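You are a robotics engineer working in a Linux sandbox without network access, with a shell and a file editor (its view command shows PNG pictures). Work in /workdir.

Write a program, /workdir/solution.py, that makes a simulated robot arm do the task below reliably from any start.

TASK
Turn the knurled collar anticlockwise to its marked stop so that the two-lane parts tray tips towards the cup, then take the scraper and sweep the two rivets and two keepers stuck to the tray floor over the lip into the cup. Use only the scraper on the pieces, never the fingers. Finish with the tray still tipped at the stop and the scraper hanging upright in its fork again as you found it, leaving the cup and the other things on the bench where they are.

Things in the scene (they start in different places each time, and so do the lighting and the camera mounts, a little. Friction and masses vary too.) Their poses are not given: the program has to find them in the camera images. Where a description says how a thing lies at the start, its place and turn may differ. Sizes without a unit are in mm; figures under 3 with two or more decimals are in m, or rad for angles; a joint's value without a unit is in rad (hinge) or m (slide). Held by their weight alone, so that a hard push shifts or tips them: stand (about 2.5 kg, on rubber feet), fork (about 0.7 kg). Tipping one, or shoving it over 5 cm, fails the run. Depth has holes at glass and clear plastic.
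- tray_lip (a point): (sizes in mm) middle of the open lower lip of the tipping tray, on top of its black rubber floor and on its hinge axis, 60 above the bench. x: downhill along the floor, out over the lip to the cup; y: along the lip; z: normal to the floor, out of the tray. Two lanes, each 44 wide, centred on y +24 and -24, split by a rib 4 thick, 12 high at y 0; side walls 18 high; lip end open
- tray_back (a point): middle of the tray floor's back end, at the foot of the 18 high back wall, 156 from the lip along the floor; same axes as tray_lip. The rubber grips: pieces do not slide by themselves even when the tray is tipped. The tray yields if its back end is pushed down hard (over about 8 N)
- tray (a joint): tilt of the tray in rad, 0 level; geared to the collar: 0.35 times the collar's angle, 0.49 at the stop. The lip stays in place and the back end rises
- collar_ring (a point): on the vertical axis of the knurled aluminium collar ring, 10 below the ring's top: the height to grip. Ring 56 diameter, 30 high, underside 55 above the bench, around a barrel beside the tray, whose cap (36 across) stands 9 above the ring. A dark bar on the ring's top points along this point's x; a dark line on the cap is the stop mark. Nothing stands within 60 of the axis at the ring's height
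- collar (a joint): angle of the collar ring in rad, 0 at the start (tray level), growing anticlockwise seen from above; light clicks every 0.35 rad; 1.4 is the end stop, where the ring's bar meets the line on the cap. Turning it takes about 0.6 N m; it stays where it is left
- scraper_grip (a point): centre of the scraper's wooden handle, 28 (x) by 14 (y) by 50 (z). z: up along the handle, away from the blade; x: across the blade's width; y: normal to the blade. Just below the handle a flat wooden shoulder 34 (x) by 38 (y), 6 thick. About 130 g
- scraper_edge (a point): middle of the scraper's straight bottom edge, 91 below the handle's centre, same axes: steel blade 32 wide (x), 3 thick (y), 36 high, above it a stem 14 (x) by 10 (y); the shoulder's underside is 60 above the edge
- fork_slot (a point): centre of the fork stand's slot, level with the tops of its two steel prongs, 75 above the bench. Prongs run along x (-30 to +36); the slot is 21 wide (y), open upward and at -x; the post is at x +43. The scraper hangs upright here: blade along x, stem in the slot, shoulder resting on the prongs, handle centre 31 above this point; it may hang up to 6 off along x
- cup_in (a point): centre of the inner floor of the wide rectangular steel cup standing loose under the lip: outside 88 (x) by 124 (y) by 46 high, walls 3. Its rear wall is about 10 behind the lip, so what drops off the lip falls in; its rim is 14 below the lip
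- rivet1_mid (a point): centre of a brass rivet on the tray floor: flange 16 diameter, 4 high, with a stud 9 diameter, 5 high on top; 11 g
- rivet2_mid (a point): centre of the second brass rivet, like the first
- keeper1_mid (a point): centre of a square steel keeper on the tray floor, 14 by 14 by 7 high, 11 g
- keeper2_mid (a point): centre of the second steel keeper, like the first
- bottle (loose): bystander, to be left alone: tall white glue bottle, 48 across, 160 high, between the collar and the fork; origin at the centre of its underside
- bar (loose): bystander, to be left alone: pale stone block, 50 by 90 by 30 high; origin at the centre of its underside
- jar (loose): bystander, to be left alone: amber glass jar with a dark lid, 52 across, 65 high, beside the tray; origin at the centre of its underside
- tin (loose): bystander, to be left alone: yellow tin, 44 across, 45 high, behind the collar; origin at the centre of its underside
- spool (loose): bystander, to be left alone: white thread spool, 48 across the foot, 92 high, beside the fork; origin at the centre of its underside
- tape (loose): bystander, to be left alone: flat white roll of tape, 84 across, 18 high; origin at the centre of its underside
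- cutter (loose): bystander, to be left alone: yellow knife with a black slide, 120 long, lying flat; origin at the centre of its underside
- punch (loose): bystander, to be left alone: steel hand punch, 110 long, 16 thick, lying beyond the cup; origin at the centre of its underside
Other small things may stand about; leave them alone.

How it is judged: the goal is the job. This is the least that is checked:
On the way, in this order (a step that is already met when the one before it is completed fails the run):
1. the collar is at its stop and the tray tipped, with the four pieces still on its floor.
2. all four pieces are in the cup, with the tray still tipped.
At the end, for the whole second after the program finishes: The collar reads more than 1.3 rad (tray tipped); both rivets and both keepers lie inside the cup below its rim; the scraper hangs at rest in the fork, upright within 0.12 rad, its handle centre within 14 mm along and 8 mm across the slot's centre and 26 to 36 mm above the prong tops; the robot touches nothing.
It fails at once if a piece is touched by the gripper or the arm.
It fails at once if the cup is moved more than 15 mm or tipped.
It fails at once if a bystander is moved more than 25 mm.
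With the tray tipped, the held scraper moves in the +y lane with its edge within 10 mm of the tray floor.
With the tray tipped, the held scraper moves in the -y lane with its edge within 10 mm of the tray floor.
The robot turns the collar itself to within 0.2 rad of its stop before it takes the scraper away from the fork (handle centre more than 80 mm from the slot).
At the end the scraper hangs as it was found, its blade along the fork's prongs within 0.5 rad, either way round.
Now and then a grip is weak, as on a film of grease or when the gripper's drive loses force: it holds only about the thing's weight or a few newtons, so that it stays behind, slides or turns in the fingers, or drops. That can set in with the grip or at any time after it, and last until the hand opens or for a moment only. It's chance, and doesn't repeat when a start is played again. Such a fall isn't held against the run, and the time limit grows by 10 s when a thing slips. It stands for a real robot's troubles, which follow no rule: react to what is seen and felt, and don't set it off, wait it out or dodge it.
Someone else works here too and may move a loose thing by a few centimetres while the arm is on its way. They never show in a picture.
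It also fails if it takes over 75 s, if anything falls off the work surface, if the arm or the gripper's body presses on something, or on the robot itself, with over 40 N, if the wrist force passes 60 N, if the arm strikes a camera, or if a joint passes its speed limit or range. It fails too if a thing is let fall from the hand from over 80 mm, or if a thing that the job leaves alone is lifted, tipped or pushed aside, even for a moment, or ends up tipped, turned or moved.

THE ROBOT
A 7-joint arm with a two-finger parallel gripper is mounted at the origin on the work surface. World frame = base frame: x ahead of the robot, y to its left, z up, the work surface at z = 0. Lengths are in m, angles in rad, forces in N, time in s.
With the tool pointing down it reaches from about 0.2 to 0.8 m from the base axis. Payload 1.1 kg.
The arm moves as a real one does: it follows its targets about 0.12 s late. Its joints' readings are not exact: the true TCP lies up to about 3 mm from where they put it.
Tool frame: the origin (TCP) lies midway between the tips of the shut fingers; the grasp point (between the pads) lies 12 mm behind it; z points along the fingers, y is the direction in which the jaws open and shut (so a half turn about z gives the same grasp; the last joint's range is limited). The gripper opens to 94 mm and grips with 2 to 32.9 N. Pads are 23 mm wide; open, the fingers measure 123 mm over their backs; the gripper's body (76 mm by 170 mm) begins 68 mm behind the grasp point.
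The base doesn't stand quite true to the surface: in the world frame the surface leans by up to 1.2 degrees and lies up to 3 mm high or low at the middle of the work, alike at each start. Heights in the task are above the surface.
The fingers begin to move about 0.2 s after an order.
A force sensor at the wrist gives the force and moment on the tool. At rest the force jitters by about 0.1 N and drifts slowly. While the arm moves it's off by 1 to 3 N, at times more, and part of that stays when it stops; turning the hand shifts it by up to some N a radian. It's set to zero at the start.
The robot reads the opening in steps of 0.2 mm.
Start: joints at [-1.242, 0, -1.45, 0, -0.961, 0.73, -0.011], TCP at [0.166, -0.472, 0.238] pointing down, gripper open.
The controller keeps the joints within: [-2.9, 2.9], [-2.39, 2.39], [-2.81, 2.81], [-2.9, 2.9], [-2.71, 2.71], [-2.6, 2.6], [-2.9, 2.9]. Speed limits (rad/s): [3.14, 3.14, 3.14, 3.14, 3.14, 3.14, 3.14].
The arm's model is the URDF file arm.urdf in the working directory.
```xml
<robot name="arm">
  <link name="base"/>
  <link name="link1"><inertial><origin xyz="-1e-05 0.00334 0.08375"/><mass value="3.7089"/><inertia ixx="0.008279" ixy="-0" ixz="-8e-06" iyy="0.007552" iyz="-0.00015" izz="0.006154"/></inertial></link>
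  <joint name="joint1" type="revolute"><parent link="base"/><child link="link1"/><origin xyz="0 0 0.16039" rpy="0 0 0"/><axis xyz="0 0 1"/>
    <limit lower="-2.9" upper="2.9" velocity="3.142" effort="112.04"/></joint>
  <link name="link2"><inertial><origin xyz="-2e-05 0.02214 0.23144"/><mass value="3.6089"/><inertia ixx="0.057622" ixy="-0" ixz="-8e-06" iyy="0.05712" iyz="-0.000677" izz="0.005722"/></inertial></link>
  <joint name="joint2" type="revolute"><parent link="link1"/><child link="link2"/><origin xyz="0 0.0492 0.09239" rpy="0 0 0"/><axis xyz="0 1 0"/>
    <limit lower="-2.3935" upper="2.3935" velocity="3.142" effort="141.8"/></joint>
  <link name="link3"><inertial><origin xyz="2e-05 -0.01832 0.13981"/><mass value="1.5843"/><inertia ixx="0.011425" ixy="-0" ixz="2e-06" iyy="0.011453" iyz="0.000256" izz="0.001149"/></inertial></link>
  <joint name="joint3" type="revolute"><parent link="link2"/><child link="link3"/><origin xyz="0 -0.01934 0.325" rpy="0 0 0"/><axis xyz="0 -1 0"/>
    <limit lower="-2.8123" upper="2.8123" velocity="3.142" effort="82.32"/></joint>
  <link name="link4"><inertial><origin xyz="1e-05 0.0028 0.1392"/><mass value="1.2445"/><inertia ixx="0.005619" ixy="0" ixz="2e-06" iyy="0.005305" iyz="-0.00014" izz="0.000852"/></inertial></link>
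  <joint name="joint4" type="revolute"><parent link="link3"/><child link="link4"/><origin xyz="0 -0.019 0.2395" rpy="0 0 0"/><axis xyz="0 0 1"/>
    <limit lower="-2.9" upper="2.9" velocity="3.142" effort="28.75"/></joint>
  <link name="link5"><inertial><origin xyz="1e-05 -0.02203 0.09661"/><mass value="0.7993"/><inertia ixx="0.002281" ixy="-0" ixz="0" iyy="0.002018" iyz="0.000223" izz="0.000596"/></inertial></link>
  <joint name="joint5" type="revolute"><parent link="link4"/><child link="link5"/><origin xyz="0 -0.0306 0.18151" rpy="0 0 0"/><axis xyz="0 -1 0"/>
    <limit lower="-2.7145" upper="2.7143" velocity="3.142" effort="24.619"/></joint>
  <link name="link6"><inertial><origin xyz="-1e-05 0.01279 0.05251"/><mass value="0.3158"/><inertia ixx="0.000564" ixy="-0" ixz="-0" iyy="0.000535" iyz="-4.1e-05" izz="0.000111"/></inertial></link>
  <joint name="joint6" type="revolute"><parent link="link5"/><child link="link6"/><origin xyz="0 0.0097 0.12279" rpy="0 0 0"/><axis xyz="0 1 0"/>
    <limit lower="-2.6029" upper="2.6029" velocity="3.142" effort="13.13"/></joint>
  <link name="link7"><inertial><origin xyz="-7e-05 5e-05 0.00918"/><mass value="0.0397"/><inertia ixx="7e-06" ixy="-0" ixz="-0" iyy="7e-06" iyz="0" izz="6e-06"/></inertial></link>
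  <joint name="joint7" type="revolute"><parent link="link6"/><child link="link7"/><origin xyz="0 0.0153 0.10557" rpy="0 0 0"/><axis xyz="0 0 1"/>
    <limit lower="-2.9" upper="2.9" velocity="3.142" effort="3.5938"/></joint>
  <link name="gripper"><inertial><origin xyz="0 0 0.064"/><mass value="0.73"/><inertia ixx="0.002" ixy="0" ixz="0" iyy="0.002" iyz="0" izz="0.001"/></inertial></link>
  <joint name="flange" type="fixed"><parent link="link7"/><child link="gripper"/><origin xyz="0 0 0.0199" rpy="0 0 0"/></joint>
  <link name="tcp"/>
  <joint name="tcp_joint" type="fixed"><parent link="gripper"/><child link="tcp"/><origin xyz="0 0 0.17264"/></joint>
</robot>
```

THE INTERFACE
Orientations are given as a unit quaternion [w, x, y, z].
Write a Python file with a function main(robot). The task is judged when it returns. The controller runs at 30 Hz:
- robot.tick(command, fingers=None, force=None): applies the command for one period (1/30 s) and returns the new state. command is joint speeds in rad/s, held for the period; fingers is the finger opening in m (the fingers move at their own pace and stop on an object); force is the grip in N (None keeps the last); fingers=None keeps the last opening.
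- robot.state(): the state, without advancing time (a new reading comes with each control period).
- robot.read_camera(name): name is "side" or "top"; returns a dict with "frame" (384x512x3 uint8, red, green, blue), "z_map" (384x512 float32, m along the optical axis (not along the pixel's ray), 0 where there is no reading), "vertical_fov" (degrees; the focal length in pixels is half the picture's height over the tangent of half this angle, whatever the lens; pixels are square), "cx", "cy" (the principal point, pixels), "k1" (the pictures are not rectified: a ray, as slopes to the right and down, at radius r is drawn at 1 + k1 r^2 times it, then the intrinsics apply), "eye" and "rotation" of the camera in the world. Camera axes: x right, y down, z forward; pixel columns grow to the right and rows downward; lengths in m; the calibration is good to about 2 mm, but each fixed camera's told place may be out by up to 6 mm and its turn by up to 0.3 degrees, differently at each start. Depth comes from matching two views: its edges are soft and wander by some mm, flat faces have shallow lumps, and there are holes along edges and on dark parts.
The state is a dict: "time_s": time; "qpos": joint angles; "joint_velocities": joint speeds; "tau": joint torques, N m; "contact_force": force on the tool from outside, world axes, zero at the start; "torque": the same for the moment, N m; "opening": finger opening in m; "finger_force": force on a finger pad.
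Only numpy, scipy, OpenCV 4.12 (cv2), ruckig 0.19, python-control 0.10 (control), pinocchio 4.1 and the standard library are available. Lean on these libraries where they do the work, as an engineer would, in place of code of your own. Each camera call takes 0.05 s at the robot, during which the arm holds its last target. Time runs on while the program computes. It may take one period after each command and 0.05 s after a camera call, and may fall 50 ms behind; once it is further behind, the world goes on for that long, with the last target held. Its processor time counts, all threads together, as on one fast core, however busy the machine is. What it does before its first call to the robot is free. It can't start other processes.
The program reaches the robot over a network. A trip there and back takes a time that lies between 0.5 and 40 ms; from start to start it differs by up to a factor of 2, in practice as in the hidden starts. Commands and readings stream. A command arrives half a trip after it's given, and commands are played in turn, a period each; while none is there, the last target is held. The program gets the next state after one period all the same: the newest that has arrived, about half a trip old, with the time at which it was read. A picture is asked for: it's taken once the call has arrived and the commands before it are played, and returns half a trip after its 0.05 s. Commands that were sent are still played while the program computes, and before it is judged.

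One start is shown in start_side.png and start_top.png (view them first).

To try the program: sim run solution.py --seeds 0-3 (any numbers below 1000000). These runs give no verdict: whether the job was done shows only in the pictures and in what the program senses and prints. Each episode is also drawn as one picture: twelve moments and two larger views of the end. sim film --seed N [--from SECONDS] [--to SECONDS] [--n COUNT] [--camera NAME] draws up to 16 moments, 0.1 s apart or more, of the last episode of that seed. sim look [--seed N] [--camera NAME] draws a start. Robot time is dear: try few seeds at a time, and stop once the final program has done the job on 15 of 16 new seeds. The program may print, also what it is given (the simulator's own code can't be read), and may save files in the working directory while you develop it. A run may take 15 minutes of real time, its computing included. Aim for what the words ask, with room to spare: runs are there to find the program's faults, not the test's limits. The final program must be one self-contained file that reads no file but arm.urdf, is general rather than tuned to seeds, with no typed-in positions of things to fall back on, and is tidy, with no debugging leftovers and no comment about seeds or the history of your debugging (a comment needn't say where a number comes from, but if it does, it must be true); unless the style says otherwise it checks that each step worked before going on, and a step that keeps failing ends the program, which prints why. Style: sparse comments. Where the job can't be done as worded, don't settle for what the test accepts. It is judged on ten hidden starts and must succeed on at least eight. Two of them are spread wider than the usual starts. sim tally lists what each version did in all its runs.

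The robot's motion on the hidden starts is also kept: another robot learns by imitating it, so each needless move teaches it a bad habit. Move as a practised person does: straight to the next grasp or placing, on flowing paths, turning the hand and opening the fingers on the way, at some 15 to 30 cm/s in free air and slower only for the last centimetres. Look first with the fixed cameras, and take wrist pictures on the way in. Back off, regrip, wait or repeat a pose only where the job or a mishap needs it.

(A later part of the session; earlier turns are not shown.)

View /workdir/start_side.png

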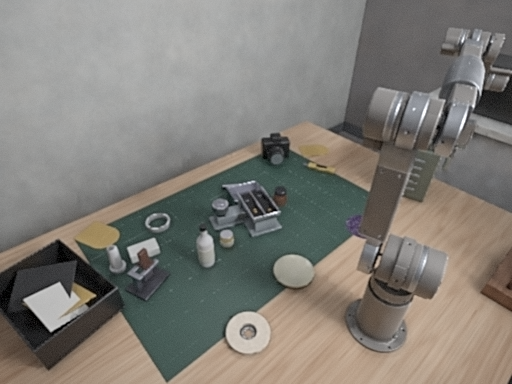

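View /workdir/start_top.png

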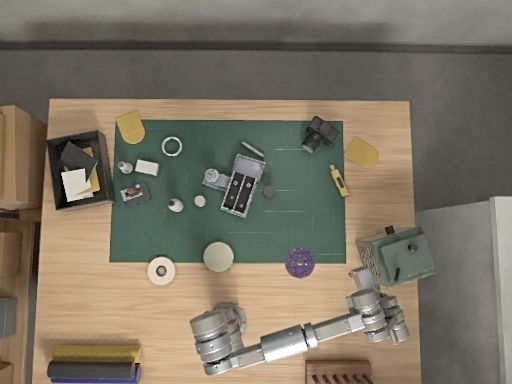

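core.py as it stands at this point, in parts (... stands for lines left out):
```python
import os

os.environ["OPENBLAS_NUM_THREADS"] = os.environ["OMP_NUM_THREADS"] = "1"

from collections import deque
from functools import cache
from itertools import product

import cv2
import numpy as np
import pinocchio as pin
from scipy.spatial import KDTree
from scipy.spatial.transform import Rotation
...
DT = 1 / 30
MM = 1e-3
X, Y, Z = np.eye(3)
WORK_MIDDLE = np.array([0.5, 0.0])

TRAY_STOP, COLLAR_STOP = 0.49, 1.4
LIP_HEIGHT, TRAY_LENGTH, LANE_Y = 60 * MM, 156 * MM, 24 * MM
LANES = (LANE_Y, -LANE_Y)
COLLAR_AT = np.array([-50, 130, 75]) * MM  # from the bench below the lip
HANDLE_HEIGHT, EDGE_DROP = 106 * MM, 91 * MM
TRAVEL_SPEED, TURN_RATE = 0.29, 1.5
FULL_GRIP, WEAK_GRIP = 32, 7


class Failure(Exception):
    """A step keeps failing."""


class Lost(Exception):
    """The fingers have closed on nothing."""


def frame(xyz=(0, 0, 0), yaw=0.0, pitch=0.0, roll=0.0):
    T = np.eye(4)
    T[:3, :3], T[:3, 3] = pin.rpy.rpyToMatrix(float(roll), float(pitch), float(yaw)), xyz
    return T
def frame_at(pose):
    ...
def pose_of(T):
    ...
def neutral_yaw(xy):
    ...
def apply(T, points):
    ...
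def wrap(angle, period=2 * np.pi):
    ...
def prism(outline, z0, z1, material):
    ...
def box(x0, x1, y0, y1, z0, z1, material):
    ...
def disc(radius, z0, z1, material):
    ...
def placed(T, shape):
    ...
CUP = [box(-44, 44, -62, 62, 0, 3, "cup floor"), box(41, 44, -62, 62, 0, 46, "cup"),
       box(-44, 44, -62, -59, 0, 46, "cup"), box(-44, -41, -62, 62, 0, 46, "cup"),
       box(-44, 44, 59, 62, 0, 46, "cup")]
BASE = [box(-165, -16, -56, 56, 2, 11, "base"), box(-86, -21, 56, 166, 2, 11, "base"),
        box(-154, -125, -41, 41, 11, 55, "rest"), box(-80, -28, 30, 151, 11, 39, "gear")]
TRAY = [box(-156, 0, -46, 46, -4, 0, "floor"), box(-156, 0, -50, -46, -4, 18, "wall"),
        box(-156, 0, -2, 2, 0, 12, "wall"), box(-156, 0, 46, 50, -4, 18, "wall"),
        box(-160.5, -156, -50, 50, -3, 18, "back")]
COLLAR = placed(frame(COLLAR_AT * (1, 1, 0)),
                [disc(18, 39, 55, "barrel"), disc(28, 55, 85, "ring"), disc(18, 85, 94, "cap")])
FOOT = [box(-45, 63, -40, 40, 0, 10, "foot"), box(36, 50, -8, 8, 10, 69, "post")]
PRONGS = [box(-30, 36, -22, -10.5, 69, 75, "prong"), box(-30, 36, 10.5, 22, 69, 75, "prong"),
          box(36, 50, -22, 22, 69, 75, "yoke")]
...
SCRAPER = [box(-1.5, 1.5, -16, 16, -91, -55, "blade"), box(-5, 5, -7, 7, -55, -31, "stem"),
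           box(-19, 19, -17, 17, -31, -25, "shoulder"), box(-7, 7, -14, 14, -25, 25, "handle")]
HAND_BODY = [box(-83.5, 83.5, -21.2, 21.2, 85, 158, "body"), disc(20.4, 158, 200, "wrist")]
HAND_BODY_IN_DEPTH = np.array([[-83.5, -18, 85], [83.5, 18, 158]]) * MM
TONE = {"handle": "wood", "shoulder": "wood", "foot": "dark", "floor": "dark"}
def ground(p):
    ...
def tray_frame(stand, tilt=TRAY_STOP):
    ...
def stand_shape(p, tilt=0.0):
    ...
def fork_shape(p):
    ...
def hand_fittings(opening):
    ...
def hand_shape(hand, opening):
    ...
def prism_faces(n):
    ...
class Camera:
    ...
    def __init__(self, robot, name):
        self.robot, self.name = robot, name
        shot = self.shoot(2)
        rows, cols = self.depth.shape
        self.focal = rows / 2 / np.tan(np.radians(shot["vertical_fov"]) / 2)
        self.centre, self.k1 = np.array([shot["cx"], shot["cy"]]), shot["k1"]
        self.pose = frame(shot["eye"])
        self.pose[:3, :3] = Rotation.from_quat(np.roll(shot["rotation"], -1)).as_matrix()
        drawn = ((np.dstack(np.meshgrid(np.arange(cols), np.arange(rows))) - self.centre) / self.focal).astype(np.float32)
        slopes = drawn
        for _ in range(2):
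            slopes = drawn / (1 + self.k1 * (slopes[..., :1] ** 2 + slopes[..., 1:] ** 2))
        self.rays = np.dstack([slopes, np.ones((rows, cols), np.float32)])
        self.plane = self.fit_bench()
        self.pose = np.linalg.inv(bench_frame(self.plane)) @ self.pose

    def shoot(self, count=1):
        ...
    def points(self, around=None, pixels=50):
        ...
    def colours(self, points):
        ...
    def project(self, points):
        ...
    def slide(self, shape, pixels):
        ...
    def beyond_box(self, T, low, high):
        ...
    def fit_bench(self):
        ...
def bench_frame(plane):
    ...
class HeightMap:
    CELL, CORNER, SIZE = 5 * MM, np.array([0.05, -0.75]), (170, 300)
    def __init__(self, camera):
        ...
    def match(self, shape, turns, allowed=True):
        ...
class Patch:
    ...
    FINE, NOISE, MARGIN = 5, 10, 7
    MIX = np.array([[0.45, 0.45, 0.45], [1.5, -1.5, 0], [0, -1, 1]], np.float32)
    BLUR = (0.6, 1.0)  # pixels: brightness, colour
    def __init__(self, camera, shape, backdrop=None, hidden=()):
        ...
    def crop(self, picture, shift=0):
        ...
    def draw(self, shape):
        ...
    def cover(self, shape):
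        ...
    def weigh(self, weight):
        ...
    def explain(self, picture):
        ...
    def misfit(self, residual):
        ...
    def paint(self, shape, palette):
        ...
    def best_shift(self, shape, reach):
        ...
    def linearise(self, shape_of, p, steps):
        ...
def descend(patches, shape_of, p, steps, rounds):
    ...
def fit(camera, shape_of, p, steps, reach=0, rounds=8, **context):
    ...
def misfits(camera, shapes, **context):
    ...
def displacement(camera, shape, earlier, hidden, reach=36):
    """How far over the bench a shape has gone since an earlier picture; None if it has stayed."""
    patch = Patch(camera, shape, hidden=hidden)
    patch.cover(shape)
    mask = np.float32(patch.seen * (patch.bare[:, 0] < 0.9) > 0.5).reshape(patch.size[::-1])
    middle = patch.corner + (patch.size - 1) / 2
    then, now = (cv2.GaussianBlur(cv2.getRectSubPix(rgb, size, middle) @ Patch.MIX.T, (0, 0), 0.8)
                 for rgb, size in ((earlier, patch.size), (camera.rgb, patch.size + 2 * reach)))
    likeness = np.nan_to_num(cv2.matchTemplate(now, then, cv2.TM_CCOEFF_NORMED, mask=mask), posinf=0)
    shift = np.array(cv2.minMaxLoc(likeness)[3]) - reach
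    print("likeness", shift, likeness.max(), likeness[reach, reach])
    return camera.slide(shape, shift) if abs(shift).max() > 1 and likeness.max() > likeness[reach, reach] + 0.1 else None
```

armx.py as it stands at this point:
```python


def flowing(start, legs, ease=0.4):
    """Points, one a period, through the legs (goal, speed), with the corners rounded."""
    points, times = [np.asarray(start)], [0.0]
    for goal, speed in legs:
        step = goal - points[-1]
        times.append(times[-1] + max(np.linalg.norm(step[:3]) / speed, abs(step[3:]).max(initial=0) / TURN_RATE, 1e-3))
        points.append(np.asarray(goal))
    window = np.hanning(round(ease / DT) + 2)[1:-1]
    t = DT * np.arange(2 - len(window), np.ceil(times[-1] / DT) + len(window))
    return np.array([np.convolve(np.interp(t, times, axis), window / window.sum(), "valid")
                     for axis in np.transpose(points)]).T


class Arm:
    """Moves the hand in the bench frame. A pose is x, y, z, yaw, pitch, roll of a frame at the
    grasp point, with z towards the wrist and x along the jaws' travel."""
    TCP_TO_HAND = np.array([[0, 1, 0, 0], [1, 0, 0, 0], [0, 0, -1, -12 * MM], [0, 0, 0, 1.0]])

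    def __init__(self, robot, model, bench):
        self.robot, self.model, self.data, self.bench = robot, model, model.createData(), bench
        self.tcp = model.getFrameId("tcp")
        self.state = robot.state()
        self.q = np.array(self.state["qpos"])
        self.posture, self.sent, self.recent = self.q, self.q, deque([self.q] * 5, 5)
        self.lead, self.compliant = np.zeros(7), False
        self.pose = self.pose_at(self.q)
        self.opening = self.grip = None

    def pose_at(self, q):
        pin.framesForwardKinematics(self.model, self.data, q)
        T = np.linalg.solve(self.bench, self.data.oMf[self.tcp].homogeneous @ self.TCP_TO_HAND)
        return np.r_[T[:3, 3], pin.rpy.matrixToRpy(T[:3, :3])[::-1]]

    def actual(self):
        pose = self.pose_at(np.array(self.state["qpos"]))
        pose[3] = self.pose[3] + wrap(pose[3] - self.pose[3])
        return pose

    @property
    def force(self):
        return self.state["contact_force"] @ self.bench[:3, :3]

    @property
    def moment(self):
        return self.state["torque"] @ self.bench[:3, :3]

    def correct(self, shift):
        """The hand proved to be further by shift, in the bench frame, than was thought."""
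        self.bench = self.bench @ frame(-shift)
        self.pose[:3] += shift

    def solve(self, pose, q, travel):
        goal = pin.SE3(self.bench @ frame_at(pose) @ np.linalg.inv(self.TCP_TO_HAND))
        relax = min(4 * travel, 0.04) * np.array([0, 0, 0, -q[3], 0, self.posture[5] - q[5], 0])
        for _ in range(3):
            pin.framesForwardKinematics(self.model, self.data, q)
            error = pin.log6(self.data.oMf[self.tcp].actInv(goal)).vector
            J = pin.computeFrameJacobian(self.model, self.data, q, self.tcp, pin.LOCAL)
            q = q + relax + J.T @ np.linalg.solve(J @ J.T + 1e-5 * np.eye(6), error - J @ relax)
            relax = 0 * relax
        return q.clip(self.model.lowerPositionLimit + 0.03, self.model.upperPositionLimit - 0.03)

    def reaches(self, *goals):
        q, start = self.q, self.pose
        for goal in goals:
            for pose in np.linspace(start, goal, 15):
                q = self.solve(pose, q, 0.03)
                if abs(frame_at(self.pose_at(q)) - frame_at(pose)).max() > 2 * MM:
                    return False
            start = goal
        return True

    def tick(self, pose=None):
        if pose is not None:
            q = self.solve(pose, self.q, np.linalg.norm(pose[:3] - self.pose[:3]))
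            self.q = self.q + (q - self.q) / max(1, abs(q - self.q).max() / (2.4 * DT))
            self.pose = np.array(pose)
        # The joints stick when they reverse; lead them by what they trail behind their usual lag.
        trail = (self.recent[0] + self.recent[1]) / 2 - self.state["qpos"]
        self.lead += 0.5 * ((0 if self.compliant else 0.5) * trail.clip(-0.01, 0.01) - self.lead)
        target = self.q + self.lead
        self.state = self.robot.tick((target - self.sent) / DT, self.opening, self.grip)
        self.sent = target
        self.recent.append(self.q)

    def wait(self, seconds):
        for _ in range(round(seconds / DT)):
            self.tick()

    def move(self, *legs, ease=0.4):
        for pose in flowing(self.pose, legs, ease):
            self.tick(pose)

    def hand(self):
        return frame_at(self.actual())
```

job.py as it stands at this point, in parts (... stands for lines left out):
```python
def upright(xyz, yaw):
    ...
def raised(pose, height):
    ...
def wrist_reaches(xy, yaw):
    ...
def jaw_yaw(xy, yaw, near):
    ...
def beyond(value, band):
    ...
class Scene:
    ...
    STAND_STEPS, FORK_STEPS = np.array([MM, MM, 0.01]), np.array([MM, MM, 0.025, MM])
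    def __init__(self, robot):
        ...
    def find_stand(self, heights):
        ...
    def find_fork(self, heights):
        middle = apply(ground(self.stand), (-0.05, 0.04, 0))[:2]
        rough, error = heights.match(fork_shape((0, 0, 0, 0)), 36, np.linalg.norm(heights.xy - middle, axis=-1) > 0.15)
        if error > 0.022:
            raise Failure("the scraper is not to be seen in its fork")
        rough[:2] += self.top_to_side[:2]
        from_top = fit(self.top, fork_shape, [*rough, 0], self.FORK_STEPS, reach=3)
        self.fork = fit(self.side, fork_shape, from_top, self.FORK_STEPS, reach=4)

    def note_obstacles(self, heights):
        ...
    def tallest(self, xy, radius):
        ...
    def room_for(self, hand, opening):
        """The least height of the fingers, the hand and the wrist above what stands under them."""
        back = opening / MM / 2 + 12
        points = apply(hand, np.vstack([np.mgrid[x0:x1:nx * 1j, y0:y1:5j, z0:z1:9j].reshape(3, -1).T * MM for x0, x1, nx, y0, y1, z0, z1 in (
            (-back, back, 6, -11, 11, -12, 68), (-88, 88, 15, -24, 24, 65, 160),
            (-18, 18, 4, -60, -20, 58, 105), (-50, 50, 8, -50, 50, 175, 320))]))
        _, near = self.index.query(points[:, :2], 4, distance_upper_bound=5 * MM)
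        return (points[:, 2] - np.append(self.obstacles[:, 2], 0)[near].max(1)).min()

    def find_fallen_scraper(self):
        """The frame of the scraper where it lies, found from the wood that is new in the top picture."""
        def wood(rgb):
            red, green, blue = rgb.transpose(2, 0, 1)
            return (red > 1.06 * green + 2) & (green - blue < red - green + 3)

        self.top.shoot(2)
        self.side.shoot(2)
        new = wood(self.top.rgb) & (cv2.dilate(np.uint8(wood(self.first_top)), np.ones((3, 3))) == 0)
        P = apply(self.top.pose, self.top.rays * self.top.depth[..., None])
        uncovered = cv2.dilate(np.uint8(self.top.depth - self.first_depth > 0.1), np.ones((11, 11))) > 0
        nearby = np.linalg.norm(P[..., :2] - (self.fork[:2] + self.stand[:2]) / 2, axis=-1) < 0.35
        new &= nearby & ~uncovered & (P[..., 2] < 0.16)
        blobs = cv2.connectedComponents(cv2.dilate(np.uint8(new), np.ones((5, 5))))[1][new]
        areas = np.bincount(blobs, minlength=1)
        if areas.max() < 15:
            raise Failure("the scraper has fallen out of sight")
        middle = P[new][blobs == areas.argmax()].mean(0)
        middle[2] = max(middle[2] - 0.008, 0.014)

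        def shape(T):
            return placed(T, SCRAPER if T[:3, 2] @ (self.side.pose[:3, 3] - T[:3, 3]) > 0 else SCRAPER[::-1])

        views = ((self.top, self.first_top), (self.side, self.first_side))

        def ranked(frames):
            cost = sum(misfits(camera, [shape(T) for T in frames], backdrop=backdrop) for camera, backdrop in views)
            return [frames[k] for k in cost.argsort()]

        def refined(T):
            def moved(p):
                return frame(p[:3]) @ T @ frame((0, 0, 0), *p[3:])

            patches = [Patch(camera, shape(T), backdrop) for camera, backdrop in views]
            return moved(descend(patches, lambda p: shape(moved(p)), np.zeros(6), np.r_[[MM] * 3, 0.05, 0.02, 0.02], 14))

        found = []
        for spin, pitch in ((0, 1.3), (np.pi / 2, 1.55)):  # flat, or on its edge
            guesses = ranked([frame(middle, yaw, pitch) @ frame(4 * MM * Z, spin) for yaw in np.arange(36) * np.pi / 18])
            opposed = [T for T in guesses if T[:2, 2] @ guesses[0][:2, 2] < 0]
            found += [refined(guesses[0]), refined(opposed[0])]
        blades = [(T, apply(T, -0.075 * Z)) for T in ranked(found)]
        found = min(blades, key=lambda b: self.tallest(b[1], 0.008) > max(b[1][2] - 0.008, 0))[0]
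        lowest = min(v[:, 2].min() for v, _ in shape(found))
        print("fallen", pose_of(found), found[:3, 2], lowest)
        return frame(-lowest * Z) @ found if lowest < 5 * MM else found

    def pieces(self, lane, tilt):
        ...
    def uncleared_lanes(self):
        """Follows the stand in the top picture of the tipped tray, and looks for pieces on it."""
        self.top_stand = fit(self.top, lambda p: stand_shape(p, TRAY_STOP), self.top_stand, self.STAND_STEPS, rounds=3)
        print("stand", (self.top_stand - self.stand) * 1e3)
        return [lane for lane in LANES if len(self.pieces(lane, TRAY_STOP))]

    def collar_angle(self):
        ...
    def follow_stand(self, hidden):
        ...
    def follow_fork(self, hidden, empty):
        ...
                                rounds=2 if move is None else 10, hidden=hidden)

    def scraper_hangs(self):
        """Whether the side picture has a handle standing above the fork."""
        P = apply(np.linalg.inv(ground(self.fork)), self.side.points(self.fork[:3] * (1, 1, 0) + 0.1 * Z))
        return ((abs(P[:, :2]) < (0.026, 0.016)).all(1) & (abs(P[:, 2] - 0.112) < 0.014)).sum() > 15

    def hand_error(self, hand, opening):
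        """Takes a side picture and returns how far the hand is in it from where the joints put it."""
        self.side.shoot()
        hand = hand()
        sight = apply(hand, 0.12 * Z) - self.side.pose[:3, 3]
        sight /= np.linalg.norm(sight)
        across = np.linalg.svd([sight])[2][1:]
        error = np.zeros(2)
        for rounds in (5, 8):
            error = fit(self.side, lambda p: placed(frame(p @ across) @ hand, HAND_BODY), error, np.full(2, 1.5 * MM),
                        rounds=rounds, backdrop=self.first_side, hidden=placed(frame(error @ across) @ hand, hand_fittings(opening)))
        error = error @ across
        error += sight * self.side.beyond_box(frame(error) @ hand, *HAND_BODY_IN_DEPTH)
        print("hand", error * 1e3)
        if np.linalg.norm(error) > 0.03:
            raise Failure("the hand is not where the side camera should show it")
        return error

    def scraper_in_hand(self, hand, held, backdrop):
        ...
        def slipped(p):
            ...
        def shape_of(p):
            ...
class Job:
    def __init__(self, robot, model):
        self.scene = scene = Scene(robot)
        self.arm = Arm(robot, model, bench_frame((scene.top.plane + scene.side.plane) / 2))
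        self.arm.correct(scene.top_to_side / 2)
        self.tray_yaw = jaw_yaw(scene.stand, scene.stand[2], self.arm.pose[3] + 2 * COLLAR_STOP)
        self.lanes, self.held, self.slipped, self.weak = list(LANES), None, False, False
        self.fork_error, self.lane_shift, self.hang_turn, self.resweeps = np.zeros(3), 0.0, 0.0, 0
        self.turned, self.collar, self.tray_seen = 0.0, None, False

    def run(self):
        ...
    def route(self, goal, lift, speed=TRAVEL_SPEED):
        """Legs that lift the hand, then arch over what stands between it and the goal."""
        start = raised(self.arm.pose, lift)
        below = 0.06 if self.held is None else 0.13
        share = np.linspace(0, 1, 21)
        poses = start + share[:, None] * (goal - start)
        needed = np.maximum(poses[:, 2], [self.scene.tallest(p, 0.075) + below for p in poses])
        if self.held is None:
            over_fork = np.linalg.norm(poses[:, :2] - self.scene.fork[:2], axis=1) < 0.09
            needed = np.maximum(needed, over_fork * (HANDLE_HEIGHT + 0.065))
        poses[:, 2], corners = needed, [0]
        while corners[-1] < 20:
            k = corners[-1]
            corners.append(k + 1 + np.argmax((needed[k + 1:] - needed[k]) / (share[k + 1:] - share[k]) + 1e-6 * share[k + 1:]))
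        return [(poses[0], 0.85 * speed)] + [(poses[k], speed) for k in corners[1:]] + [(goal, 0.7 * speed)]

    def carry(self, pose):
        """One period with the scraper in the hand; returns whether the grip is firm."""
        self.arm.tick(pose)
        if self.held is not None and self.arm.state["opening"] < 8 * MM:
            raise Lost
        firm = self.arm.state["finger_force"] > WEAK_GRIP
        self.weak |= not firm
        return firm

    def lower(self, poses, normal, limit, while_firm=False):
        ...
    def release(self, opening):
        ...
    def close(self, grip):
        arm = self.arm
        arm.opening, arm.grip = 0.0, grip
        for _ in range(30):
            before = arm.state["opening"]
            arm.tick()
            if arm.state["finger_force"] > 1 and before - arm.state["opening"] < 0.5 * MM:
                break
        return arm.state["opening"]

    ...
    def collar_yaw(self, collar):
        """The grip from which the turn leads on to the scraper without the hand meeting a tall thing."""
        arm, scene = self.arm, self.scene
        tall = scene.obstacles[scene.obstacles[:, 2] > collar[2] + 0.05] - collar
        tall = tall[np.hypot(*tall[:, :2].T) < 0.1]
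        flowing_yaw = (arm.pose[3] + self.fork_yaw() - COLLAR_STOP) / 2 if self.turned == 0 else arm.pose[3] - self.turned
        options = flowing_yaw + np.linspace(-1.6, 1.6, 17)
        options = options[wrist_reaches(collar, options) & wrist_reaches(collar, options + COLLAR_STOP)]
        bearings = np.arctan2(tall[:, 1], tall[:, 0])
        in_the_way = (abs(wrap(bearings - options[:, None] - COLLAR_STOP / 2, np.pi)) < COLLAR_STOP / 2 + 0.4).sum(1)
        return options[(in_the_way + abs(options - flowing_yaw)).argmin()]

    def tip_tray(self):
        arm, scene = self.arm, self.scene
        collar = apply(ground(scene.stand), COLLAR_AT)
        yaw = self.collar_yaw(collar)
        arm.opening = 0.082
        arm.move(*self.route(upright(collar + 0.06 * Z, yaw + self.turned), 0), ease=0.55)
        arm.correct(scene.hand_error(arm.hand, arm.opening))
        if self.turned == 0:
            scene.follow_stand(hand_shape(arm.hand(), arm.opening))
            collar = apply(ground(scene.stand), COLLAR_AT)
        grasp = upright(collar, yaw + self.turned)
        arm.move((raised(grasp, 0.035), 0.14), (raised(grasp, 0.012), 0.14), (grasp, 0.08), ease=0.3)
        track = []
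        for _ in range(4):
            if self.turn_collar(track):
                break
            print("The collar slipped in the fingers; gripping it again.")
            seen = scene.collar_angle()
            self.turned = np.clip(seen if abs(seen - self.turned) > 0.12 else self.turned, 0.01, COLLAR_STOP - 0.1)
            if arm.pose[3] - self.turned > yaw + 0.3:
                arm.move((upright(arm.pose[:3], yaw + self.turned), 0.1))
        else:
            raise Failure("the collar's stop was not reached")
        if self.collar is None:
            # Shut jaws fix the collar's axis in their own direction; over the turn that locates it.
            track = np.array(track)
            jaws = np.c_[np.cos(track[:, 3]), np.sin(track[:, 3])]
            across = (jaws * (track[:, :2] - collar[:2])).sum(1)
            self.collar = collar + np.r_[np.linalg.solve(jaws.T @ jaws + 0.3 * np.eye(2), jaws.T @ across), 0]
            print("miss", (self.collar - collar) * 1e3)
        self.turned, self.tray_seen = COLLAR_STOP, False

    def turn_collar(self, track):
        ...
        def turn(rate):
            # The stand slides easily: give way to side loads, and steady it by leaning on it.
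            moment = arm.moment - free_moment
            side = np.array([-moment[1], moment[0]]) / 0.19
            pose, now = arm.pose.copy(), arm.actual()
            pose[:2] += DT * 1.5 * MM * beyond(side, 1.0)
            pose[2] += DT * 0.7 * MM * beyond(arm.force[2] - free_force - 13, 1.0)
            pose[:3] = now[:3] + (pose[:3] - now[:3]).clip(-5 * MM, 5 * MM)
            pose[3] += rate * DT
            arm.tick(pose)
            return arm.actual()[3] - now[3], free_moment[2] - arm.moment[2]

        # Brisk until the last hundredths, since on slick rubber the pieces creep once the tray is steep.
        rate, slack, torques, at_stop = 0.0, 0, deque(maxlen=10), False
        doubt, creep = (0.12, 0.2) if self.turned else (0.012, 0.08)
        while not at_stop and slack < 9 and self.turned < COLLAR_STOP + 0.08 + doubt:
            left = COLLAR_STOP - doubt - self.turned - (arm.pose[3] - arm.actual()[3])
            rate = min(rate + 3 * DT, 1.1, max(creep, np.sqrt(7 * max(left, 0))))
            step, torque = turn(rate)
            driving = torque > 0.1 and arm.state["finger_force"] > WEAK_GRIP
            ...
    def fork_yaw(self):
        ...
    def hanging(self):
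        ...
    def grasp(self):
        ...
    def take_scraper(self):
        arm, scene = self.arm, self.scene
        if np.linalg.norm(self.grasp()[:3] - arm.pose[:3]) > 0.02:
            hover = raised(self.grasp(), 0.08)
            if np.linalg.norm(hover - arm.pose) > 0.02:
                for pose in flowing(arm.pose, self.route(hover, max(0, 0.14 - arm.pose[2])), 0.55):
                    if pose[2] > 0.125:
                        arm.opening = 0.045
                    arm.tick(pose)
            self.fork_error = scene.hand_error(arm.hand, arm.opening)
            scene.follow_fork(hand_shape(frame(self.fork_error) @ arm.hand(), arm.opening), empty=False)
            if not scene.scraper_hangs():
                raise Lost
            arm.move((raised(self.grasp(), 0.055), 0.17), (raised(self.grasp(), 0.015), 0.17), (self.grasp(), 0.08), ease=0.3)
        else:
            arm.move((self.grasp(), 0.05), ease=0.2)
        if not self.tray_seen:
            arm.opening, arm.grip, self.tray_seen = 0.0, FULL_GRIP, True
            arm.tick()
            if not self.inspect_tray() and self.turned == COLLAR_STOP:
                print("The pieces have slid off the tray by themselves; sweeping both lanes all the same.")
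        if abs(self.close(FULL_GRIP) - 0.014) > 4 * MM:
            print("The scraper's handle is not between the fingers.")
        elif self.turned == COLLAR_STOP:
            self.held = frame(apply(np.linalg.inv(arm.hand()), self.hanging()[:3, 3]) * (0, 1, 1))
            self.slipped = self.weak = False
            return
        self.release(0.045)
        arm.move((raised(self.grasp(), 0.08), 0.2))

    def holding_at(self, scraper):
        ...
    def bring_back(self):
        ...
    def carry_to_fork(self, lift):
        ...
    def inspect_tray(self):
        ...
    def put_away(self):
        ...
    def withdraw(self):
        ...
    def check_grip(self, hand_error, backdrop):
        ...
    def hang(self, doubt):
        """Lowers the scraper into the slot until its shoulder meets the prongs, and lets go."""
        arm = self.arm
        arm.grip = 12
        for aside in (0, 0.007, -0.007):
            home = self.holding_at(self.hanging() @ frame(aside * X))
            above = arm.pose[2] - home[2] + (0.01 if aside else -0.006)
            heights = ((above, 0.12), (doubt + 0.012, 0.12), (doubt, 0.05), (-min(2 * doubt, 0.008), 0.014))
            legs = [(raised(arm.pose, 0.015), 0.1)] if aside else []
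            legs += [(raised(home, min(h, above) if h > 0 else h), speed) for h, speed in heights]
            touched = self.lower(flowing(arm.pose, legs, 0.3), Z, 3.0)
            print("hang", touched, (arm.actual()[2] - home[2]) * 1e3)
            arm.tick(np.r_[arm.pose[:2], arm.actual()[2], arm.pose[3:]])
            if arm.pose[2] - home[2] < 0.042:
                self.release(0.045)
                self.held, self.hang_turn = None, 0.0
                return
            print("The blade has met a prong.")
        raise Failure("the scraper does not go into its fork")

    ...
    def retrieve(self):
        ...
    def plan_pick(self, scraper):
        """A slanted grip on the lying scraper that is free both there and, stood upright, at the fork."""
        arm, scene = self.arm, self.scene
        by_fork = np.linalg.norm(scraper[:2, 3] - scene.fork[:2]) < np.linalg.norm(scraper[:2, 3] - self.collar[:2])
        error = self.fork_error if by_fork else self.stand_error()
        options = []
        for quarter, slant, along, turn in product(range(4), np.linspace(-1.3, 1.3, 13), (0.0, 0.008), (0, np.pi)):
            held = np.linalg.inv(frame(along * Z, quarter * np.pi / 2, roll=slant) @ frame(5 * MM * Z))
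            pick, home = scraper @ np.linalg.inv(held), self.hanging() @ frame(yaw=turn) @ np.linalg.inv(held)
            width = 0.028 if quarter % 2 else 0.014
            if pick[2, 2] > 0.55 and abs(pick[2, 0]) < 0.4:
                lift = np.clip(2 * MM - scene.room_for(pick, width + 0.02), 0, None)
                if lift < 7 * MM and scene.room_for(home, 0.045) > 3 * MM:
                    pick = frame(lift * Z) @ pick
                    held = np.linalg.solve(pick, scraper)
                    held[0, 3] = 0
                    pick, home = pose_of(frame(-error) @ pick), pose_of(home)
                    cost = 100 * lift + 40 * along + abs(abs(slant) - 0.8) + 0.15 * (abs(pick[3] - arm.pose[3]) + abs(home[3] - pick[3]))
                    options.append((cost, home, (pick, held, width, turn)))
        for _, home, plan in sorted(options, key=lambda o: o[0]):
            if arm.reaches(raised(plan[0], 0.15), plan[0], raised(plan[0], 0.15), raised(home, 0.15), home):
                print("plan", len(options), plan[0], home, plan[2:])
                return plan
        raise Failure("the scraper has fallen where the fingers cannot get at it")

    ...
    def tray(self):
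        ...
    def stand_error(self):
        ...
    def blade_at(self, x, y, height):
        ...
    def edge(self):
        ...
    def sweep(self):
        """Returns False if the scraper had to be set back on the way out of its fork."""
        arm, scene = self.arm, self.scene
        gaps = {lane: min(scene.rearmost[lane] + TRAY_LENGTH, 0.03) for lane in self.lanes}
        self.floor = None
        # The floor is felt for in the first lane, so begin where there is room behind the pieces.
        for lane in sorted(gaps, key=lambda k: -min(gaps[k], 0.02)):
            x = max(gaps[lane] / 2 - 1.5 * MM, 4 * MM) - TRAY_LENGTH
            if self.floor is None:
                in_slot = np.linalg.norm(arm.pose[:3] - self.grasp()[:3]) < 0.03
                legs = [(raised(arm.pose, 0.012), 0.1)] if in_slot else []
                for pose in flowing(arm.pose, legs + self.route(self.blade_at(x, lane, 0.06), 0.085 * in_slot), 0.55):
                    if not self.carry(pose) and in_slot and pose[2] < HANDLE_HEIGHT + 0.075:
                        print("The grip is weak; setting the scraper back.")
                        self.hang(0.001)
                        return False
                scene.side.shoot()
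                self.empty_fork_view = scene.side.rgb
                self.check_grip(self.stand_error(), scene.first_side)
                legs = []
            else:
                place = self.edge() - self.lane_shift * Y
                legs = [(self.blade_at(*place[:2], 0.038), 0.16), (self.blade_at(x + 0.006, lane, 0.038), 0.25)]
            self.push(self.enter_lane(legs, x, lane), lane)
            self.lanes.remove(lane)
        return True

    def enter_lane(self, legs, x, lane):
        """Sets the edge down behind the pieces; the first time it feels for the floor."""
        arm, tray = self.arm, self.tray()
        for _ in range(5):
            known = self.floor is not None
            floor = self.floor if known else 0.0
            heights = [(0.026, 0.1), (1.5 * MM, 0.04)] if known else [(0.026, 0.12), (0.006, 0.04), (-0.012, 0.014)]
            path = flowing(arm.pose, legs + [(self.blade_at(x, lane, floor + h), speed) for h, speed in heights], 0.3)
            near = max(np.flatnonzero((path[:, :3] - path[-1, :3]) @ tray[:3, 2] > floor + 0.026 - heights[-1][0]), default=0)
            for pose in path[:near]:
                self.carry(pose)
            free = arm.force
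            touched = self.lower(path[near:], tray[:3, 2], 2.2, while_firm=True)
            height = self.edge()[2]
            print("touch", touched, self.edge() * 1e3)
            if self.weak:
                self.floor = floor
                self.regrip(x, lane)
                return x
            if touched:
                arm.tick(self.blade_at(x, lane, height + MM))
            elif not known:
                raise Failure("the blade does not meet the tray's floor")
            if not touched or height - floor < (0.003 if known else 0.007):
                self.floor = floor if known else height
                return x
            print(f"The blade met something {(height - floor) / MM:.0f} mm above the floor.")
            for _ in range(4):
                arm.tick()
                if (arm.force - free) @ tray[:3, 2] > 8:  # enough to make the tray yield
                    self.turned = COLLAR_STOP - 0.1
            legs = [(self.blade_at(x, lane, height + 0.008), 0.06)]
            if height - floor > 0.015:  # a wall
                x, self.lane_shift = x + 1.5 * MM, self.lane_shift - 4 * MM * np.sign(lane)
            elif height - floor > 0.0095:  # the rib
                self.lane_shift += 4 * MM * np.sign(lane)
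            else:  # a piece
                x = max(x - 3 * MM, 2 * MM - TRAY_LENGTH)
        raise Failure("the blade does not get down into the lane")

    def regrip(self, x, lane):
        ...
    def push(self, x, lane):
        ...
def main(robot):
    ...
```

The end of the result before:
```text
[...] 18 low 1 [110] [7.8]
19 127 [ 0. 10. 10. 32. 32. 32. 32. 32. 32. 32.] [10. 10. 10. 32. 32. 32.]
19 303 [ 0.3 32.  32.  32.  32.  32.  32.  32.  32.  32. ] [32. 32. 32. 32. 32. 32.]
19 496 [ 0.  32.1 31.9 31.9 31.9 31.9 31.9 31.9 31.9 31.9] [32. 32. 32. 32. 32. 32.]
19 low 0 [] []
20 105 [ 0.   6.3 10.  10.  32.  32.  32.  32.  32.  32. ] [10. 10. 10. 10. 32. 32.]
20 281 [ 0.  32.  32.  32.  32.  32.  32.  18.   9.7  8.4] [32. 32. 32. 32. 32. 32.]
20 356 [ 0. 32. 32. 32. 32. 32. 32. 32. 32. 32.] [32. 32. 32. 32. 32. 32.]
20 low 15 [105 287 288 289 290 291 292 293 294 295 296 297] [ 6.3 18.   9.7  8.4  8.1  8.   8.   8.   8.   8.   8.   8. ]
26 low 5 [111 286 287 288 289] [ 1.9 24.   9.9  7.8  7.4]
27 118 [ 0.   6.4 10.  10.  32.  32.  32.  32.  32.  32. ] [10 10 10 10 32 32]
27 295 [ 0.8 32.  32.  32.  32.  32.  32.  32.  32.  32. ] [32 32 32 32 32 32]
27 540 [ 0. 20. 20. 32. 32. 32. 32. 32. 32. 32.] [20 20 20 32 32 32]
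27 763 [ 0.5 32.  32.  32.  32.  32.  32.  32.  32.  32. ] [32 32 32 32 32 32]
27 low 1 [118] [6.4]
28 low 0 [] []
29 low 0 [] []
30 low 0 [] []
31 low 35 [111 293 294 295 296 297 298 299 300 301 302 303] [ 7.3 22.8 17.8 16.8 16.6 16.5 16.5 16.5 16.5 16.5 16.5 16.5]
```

```bash
cd /workdir && python - <<'E'
import re
c,a,s=(open(f).read() for f in ('core.py','armx.py','job.py'))
def rep(t,x,y):
    assert t.count(x)==1,(t.count(x),x); return t.replace(x,y)
c=rep(c,"FULL_GRIP, WEAK_GRIP = 32, 7","FULL_GRIP = 32")
c=rep(c,'''    """The fingers have closed on nothing."""''','''    """The scraper is not where it should be."""''')
c='''"""Tips the parts tray with its collar, sweeps both lanes into the cup and hangs the scraper up again.

The stand and the fork are found by fitting drawn shapes to the fixed cameras' pictures. The collar's
stop, the tray's floor and the fork's prongs are found by touch.
"""
'''+c
c=rep(c,"""        drawn = ((np.dstack(np.meshgrid(np.arange(cols), np.arange(rows))) - self.centre) / self.focal).astype(np.float32)
        slopes = drawn
""","""        pixels = np.dstack(np.meshgrid(np.arange(cols), np.arange(rows)))
        slopes = drawn = np.float32((pixels - self.centre) / self.focal)
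""")
c=rep(c,"""    print("likeness", shift, likeness.max(), likeness[reach, reach])
    return camera.slide(shape, shift) if abs(shift).max() > 1 and likeness.max() > likeness[reach, reach] + 0.1 else None
""","""    moved = abs(shift).max() > 1 and likeness.max() > max(likeness[reach, reach] + 0.1, 0.6)
    return camera.slide(shape, shift) if moved else None
""")
a=rep(a,"""        times.append(times[-1] + max(np.linalg.norm(step[:3]) / speed, abs(step[3:]).max(initial=0) / TURN_RATE, 1e-3))
""","""        turning = abs(step[3:]).max(initial=0) / TURN_RATE
        times.append(times[-1] + max(np.linalg.norm(step[:3]) / speed, turning, 1e-3))
""")
a=rep(a,"""    def correct(self, shift):""","""    @property
    def firm(self):
        return self.state["finger_force"] > 0.9 * self.grip

    def correct(self, shift):""")
s=rep(s,"""        firm = self.arm.state["finger_force"] > WEAK_GRIP
        self.weak |= not firm
        return firm
""","""        self.weak |= not self.arm.firm
        return self.arm.firm
""")
s=rep(s,"""torque > 0.1 and arm.state["finger_force"] > WEAK_GRIP""","torque > 0.1 and arm.firm")
s=rep(s,"""        for _ in range(30):
            before = arm.state["opening"]
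            arm.tick()
            if arm.state["finger_force"] > 1 and before - arm.state["opening"] < 0.5 * MM:
                break
""","""        pressing = 0
        for _ in range(30):
            arm.tick()
            pressing += arm.state["finger_force"] > 1
            if pressing >= (2 if arm.firm else 6):
                break
""")
s=rep(s,"""                    if not self.carry(pose) and in_slot and pose[2] < HANDLE_HEIGHT + 0.075:""",
"""                    if not self.carry(pose) and np.linalg.norm(pose[:2] - self.grasp()[:2]) < 0.005:""")
s=re.sub(r'\n *print\("(excess|stand|angle|hand|in hand|in hand again|turned|miss|touch|shift|hang|fallen|plan)", .*','',s)
s=rep(s,"touched = self.lower(flowing(arm.pose, legs, 0.3), Z, 3.0)","self.lower(flowing(arm.pose, legs, 0.3), Z, 3.0)")
s=rep(s,"""        rough, error = heights.match(fork_shape((0, 0, 0, 0)), 36, np.linalg.norm(heights.xy - middle, axis=-1) > 0.15)
""","""        off_stand = np.linalg.norm(heights.xy - middle, axis=-1) > 0.15
        rough, error = heights.match(fork_shape((0, 0, 0, 0)), 36, off_stand)
""")
i=s.index("        points = apply(hand, np.vstack([np.mgrid"); j=s.index("        _, near = self.index.query(")
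s=s[:i]+"""        parts = (np.mgrid[-back:back:6j, -11:11:5j, -12:68:9j], np.mgrid[-88:88:15j, -24:24:5j, 65:160:9j],
                 np.mgrid[-18:18:4j, -60:-20:5j, 58:105:9j], np.mgrid[-50:50:8j, -50:50:5j, 175:320:9j])
        points = apply(hand, np.vstack([part.reshape(3, -1).T * MM for part in parts]))
"""+s[j:]
s=rep(s,"""            return moved(descend(patches, lambda p: shape(moved(p)), np.zeros(6), np.r_[[MM] * 3, 0.05, 0.02, 0.02], 14))
""","""            steps = np.array([MM, MM, MM, 0.05, 0.02, 0.02])
            return moved(descend(patches, lambda p: shape(moved(p)), np.zeros(6), steps, 14))

        def buried(T):
            blade = apply(T, -0.075 * Z)
            return self.tallest(blade, 0.008) > max(blade[2] - 0.008, 0)
""")
s=rep(s,"""        blades = [(T, apply(T, -0.075 * Z)) for T in ranked(found)]
        found = min(blades, key=lambda b: self.tallest(b[1], 0.008) > max(b[1][2] - 0.008, 0))[0]
""","""        found = min(ranked(found), key=buried)
""")
s=rep(s,"""ranked([frame(middle, yaw, pitch) @ frame(4 * MM * Z, spin) for yaw in np.arange(36) * np.pi / 18])""",
"""ranked([frame(middle, k * np.pi / 18, pitch) @ frame(4 * MM * Z, spin) for k in range(36)])""")
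s=rep(s,"""        self.top_stand = fit(self.top, lambda p: stand_shape(p, TRAY_STOP), self.top_stand, self.STAND_STEPS, rounds=3)
""","""        tipped = partial(stand_shape, tilt=TRAY_STOP)
        self.top_stand = fit(self.top, tipped, self.top_stand, self.STAND_STEPS, rounds=3)
""")
c=rep(c,"import cache","import cache, partial")
s=rep(s,"""            error = fit(self.side, lambda p: placed(frame(p @ across) @ hand, HAND_BODY), error, np.full(2, 1.5 * MM),
                        rounds=rounds, backdrop=self.first_side, hidden=placed(frame(error @ across) @ hand, hand_fittings(opening)))
""","""            fittings = placed(frame(error @ across) @ hand, hand_fittings(opening))
            error = fit(self.side, lambda p: placed(frame(p @ across) @ hand, HAND_BODY), error,
                        np.full(2, 1.5 * MM), rounds=rounds, backdrop=self.first_side, hidden=fittings)
""")
s=rep(s,"""    def hand_error(self, hand, opening):
        \"\"\"Takes a side picture and returns how far the hand is in it from where the joints put it.\"\"\"
        self.side.shoot()
        hand = hand()
""","""    def hand_error(self, arm):
        \"\"\"Takes a side picture and returns how far the hand is in it from where the joints put it.\"\"\"
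        self.side.shoot()
        hand, opening = arm.hand(), arm.opening
""")
s=s.replace("scene.hand_error(arm.hand, arm.opening)","scene.hand_error(arm)")
s=rep(s,"""            corners.append(k + 1 + np.argmax((needed[k + 1:] - needed[k]) / (share[k + 1:] - share[k]) + 1e-6 * share[k + 1:]))
""","""            slopes = (needed[k + 1:] - needed[k]) / (share[k + 1:] - share[k])
            corners.append(k + 1 + np.argmax(slopes + 1e-6 * share[k + 1:]))
""")
s=rep(s,"""        flowing_yaw = (arm.pose[3] + self.fork_yaw() - COLLAR_STOP) / 2 if self.turned == 0 else arm.pose[3] - self.turned
        options = flowing_yaw + np""","""        handy = arm.pose[3] - self.turned if self.turned else (arm.pose[3] + self.fork_yaw() - COLLAR_STOP) / 2
        options = handy + np""")
s=rep(s,"abs(options - flowing_yaw)","abs(options - handy)")
s=rep(s,"""            arm.move((raised(self.grasp(), 0.055), 0.17), (raised(self.grasp(), 0.015), 0.17), (self.grasp(), 0.08), ease=0.3)
""","""            grasp = self.grasp()
            arm.move((raised(grasp, 0.055), 0.17), (raised(grasp, 0.015), 0.17), (grasp, 0.08), ease=0.3)
""")
i=s.index("            if pick[2, 2] > 0.55"); j=s.index("        for _, home, plan in sorted")
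s=s[:i]+"""            if pick[2, 2] < 0.55 or abs(pick[2, 0]) > 0.4:
                continue
            lift = max(2 * MM - scene.room_for(pick, width + 0.02), 0)
            if lift < 7 * MM and scene.room_for(home, 0.045) > 3 * MM:
                pick = frame(lift * Z) @ pick
                held = np.linalg.solve(pick, scraper)
                held[0, 3] = 0
                pick, home = pose_of(frame(-error) @ pick), pose_of(home)
                turning = abs(pick[3] - arm.pose[3]) + abs(home[3] - pick[3])
                cost = 100 * lift + 40 * along + abs(abs(slant) - 0.8) + 0.15 * turning
                options.append((cost, home, (pick, held, width, turn)))
"""+s[j:]
s=rep(s,"""            heights = [(0.026, 0.1), (1.5 * MM, 0.04)] if known else [(0.026, 0.12), (0.006, 0.04), (-0.012, 0.014)]
            path = flowing(arm.pose, legs + [(self.blade_at(x, lane, floor + h), speed) for h, speed in heights], 0.3)
            near = max(np.flatnonzero((path[:, :3] - path[-1, :3]) @ tray[:3, 2] > floor + 0.026 - heights[-1][0]), default=0)
""","""            heights = [(0.026, 0.1), (1.5 * MM, 0.04)] if known else [(0.026, 0.12), (0.006, 0.04), (-0.012, 0.014)]
            path = flowing(arm.pose, legs + [(self.blade_at(x, lane, floor + h), speed) for h, speed in heights], 0.3)
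            above = (path[:, :3] - path[-1, :3]) @ tray[:3, 2] + heights[-1][0]
            near = max(np.flatnonzero(above > floor + 0.026), default=0)
""")
s=rep(s,"""        self.turned, self.collar, self.tray_seen = 0.0, None, False
""","""        self.turned, self.tray_seen = 0.0, False
        self.collar = self.floor = self.empty_fork_view = None
""")
for f,t in zip(('core.py','armx.py','job.py'),(c,a,s)): open(f,'w').write(t)
E
cat core.py armx.py job.py > solution.py; cp solution.py sol0.py; cat core.py armx.py > ca.py; awk 'length>120{print FILENAME": "FNR": "length}' solution.py; grep -n "print(" solution.py; python -m pyflakes solution.py 2>&1 | head; python fake.py sol0 | tail -20; sed -n '/def bring_back/,/def plan_pick/p' solution.py
```

```text
639:            print("The stand has been moved.")
648:            print("The fork has been moved.")
723:                print("The scraper is neither in the fingers nor known to be in its fork.")
817:            print("The collar slipped in the fingers; gripping it again.")
908:                print("The pieces have slid off the tray by themselves; sweeping both lanes all the same.")
910:            print("The scraper's handle is not between the fingers.")
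929:            print("Pieces are left on the tray.")
945:            print("The tray is not fully tipped.")
969:            print("The scraper has moved in the fingers.")
988:            print("The blade has met a prong.")
1077:                        print("The grip is weak; setting the scraper back.")
1117:            print(f"The blade met something {(height - floor) / MM:.0f} mm above the floor.")
1134:        print("The grip is weak; taking a fresh one.")
1162:        print("Done: the tray is tipped and clear, and the scraper hangs in its fork.")
1164:        print(f"Giving up: {reason}.")
0 24.866666666666667 [-1.24 -0.09 -1.57 -0.07 -1.31  0.57 -1.73] [ 0.49  0.77 -0.57  0.05 -0.69  1.13  0.04  1.05] [-101.  -93.] 0.158
6 25.233333333333334 [-1.24 -0.11 -1.58 -0.16 -1.39  0.35 -1.94] [ 0.7   0.84 -0.46  0.06 -0.73  1.25 -0.01  1.05] [ -99. -142.] 0.162
11 26.2 [-1.24 -0.08 -1.55 -0.   -1.5   0.37 -1.59] [ 0.85  0.96 -0.27  0.13 -0.72  1.38  0.2   1.05] [ -90. -104.] 0.104
    def bring_back(self):
        """Carries the scraper to its fork and hangs it up, unless a lane needs sweeping again."""
        self.carry_to_fork(0.04)
        hurried = self.weak
        if hurried:
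            self.put_away()
        self.lanes = self.inspect_tray()
        if self.lanes:
            print("Pieces are left on the tray.")
            self.resweeps += 1
        if not hurried and (not self.lanes or self.slipped or self.turned < COLLAR_STOP or self.resweeps > 2):
            self.put_away()
        if self.resweeps > 2:
            raise Failure("three sweeps have not cleared the tray")

    def carry_to_fork(self, lift):
        hover = raised(self.holding_at(self.hanging()), 0.1)
        for pose in flowing(self.arm.pose, self.route(hover, lift), 0.55):
            self.carry(pose)

    def inspect_tray(self):
        """Checks that the tray is still tipped, and returns the lanes that have pieces in them."""
        angle = self.scene.collar_angle()
        if angle < COLLAR_STOP - 0.16:
            print("The tray is not fully tipped.")
            self.turned = max(angle, 0.01)
            return list(LANES)
        return self.scene.uncleared_lanes()

    def put_away(self):
        arm, scene = self.arm, self.scene
        scene.side.shoot()
        self.check_grip(self.fork_error, self.empty_fork_view)
        hand = frame(self.fork_error) @ arm.hand()
        scene.follow_fork(hand_shape(hand, 0.014) + placed(hand @ self.held, SCRAPER), empty=True)
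        self.hang(0.008 if self.slipped or self.weak else 0.003)
        self.withdraw()

    def withdraw(self):
        arm = self.arm
        arm.move((arm.pose + np.r_[0.06 * arm.hand()[:3, 2], 0, 0, 0], 0.2), (raised(self.grasp(), 0.08), 0.2))
        self.scene.side.shoot()
        if not self.scene.scraper_hangs():
            raise Lost

    def check_grip(self, hand_error, backdrop):
        held = self.scene.scraper_in_hand(frame(hand_error) @ self.arm.hand(), self.held, backdrop)
        if held is not self.held:
            print("The scraper has moved in the fingers.")
            self.held, self.slipped = held, True

    def hang(self, doubt):
        """Lowers the scraper into the slot until its shoulder meets the prongs, and lets go."""
        arm = self.arm
        arm.grip = 12
        for aside in (0, 0.007, -0.007):
            home = self.holding_at(self.hanging() @ frame(aside * X))
            above = arm.pose[2] - home[2] + (0.01 if aside else -0.006)
            heights = ((above, 0.12), (doubt + 0.012, 0.12), (doubt, 0.05), (-min(2 * doubt, 0.008), 0.014))
            legs = [(raised(arm.pose, 0.015), 0.1)] if aside else []
            legs += [(raised(home, min(h, above) if h > 0 else h), speed) for h, speed in heights]
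            self.lower(flowing(arm.pose, legs, 0.3), Z, 3.0)
            arm.tick(np.r_[arm.pose[:2], arm.actual()[2], arm.pose[3:]])
            if arm.pose[2] - home[2] < 0.042:
                self.release(0.045)
                self.held, self.hang_turn = None, 0.0
                return
            print("The blade has met a prong.")
        raise Failure("the scraper does not go into its fork")

    # A scraper that has fallen

    def retrieve(self):
        """Brings the scraper back to its fork from wherever it has got to."""
        arm, scene = self.arm, self.scene
        self.held, self.hang_turn, arm.opening = None, 0.0, 0.045
        arm.wait(0.5)
        scene.side.shoot()
        if scene.scraper_hangs():
            return
        lookouts = raised(self.grasp(), 0.15), upright(apply(self.tray(), (-0.1, -0.1, 0.15)), self.tray_yaw)
        arm.move(*self.route(max(lookouts, key=lambda p: np.linalg.norm(p[:2] - arm.pose[:2])), 0.02), ease=0.55)
        pick, held, width, self.hang_turn = self.plan_pick(scene.find_fallen_scraper())
        arm.opening = width + 0.02
        arm.move(*self.route(raised(pick, 0.06), 0), (raised(pick, 0.025), 0.1), ease=0.55)
        self.lower(flowing(arm.pose, [(pick, 0.025)], 0.2), Z, 5.0)
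        arm.tick(arm.actual())
        if abs(self.close(20) - width) > 5 * MM:
            self.release(arm.state["opening"] + 0.015)
            arm.move((raised(arm.pose, 0.08), 0.15))
            raise Lost
        self.held, self.slipped, arm.grip = held, True, FULL_GRIP
        self.carry_to_fork(0.08)
        self.hang(0.008)  # by touch alone: the slanted arm blocks the side camera
        self.withdraw()
        self.lanes = list({*self.lanes, *self.inspect_tray()})

    def plan_pick(self, scraper):
```

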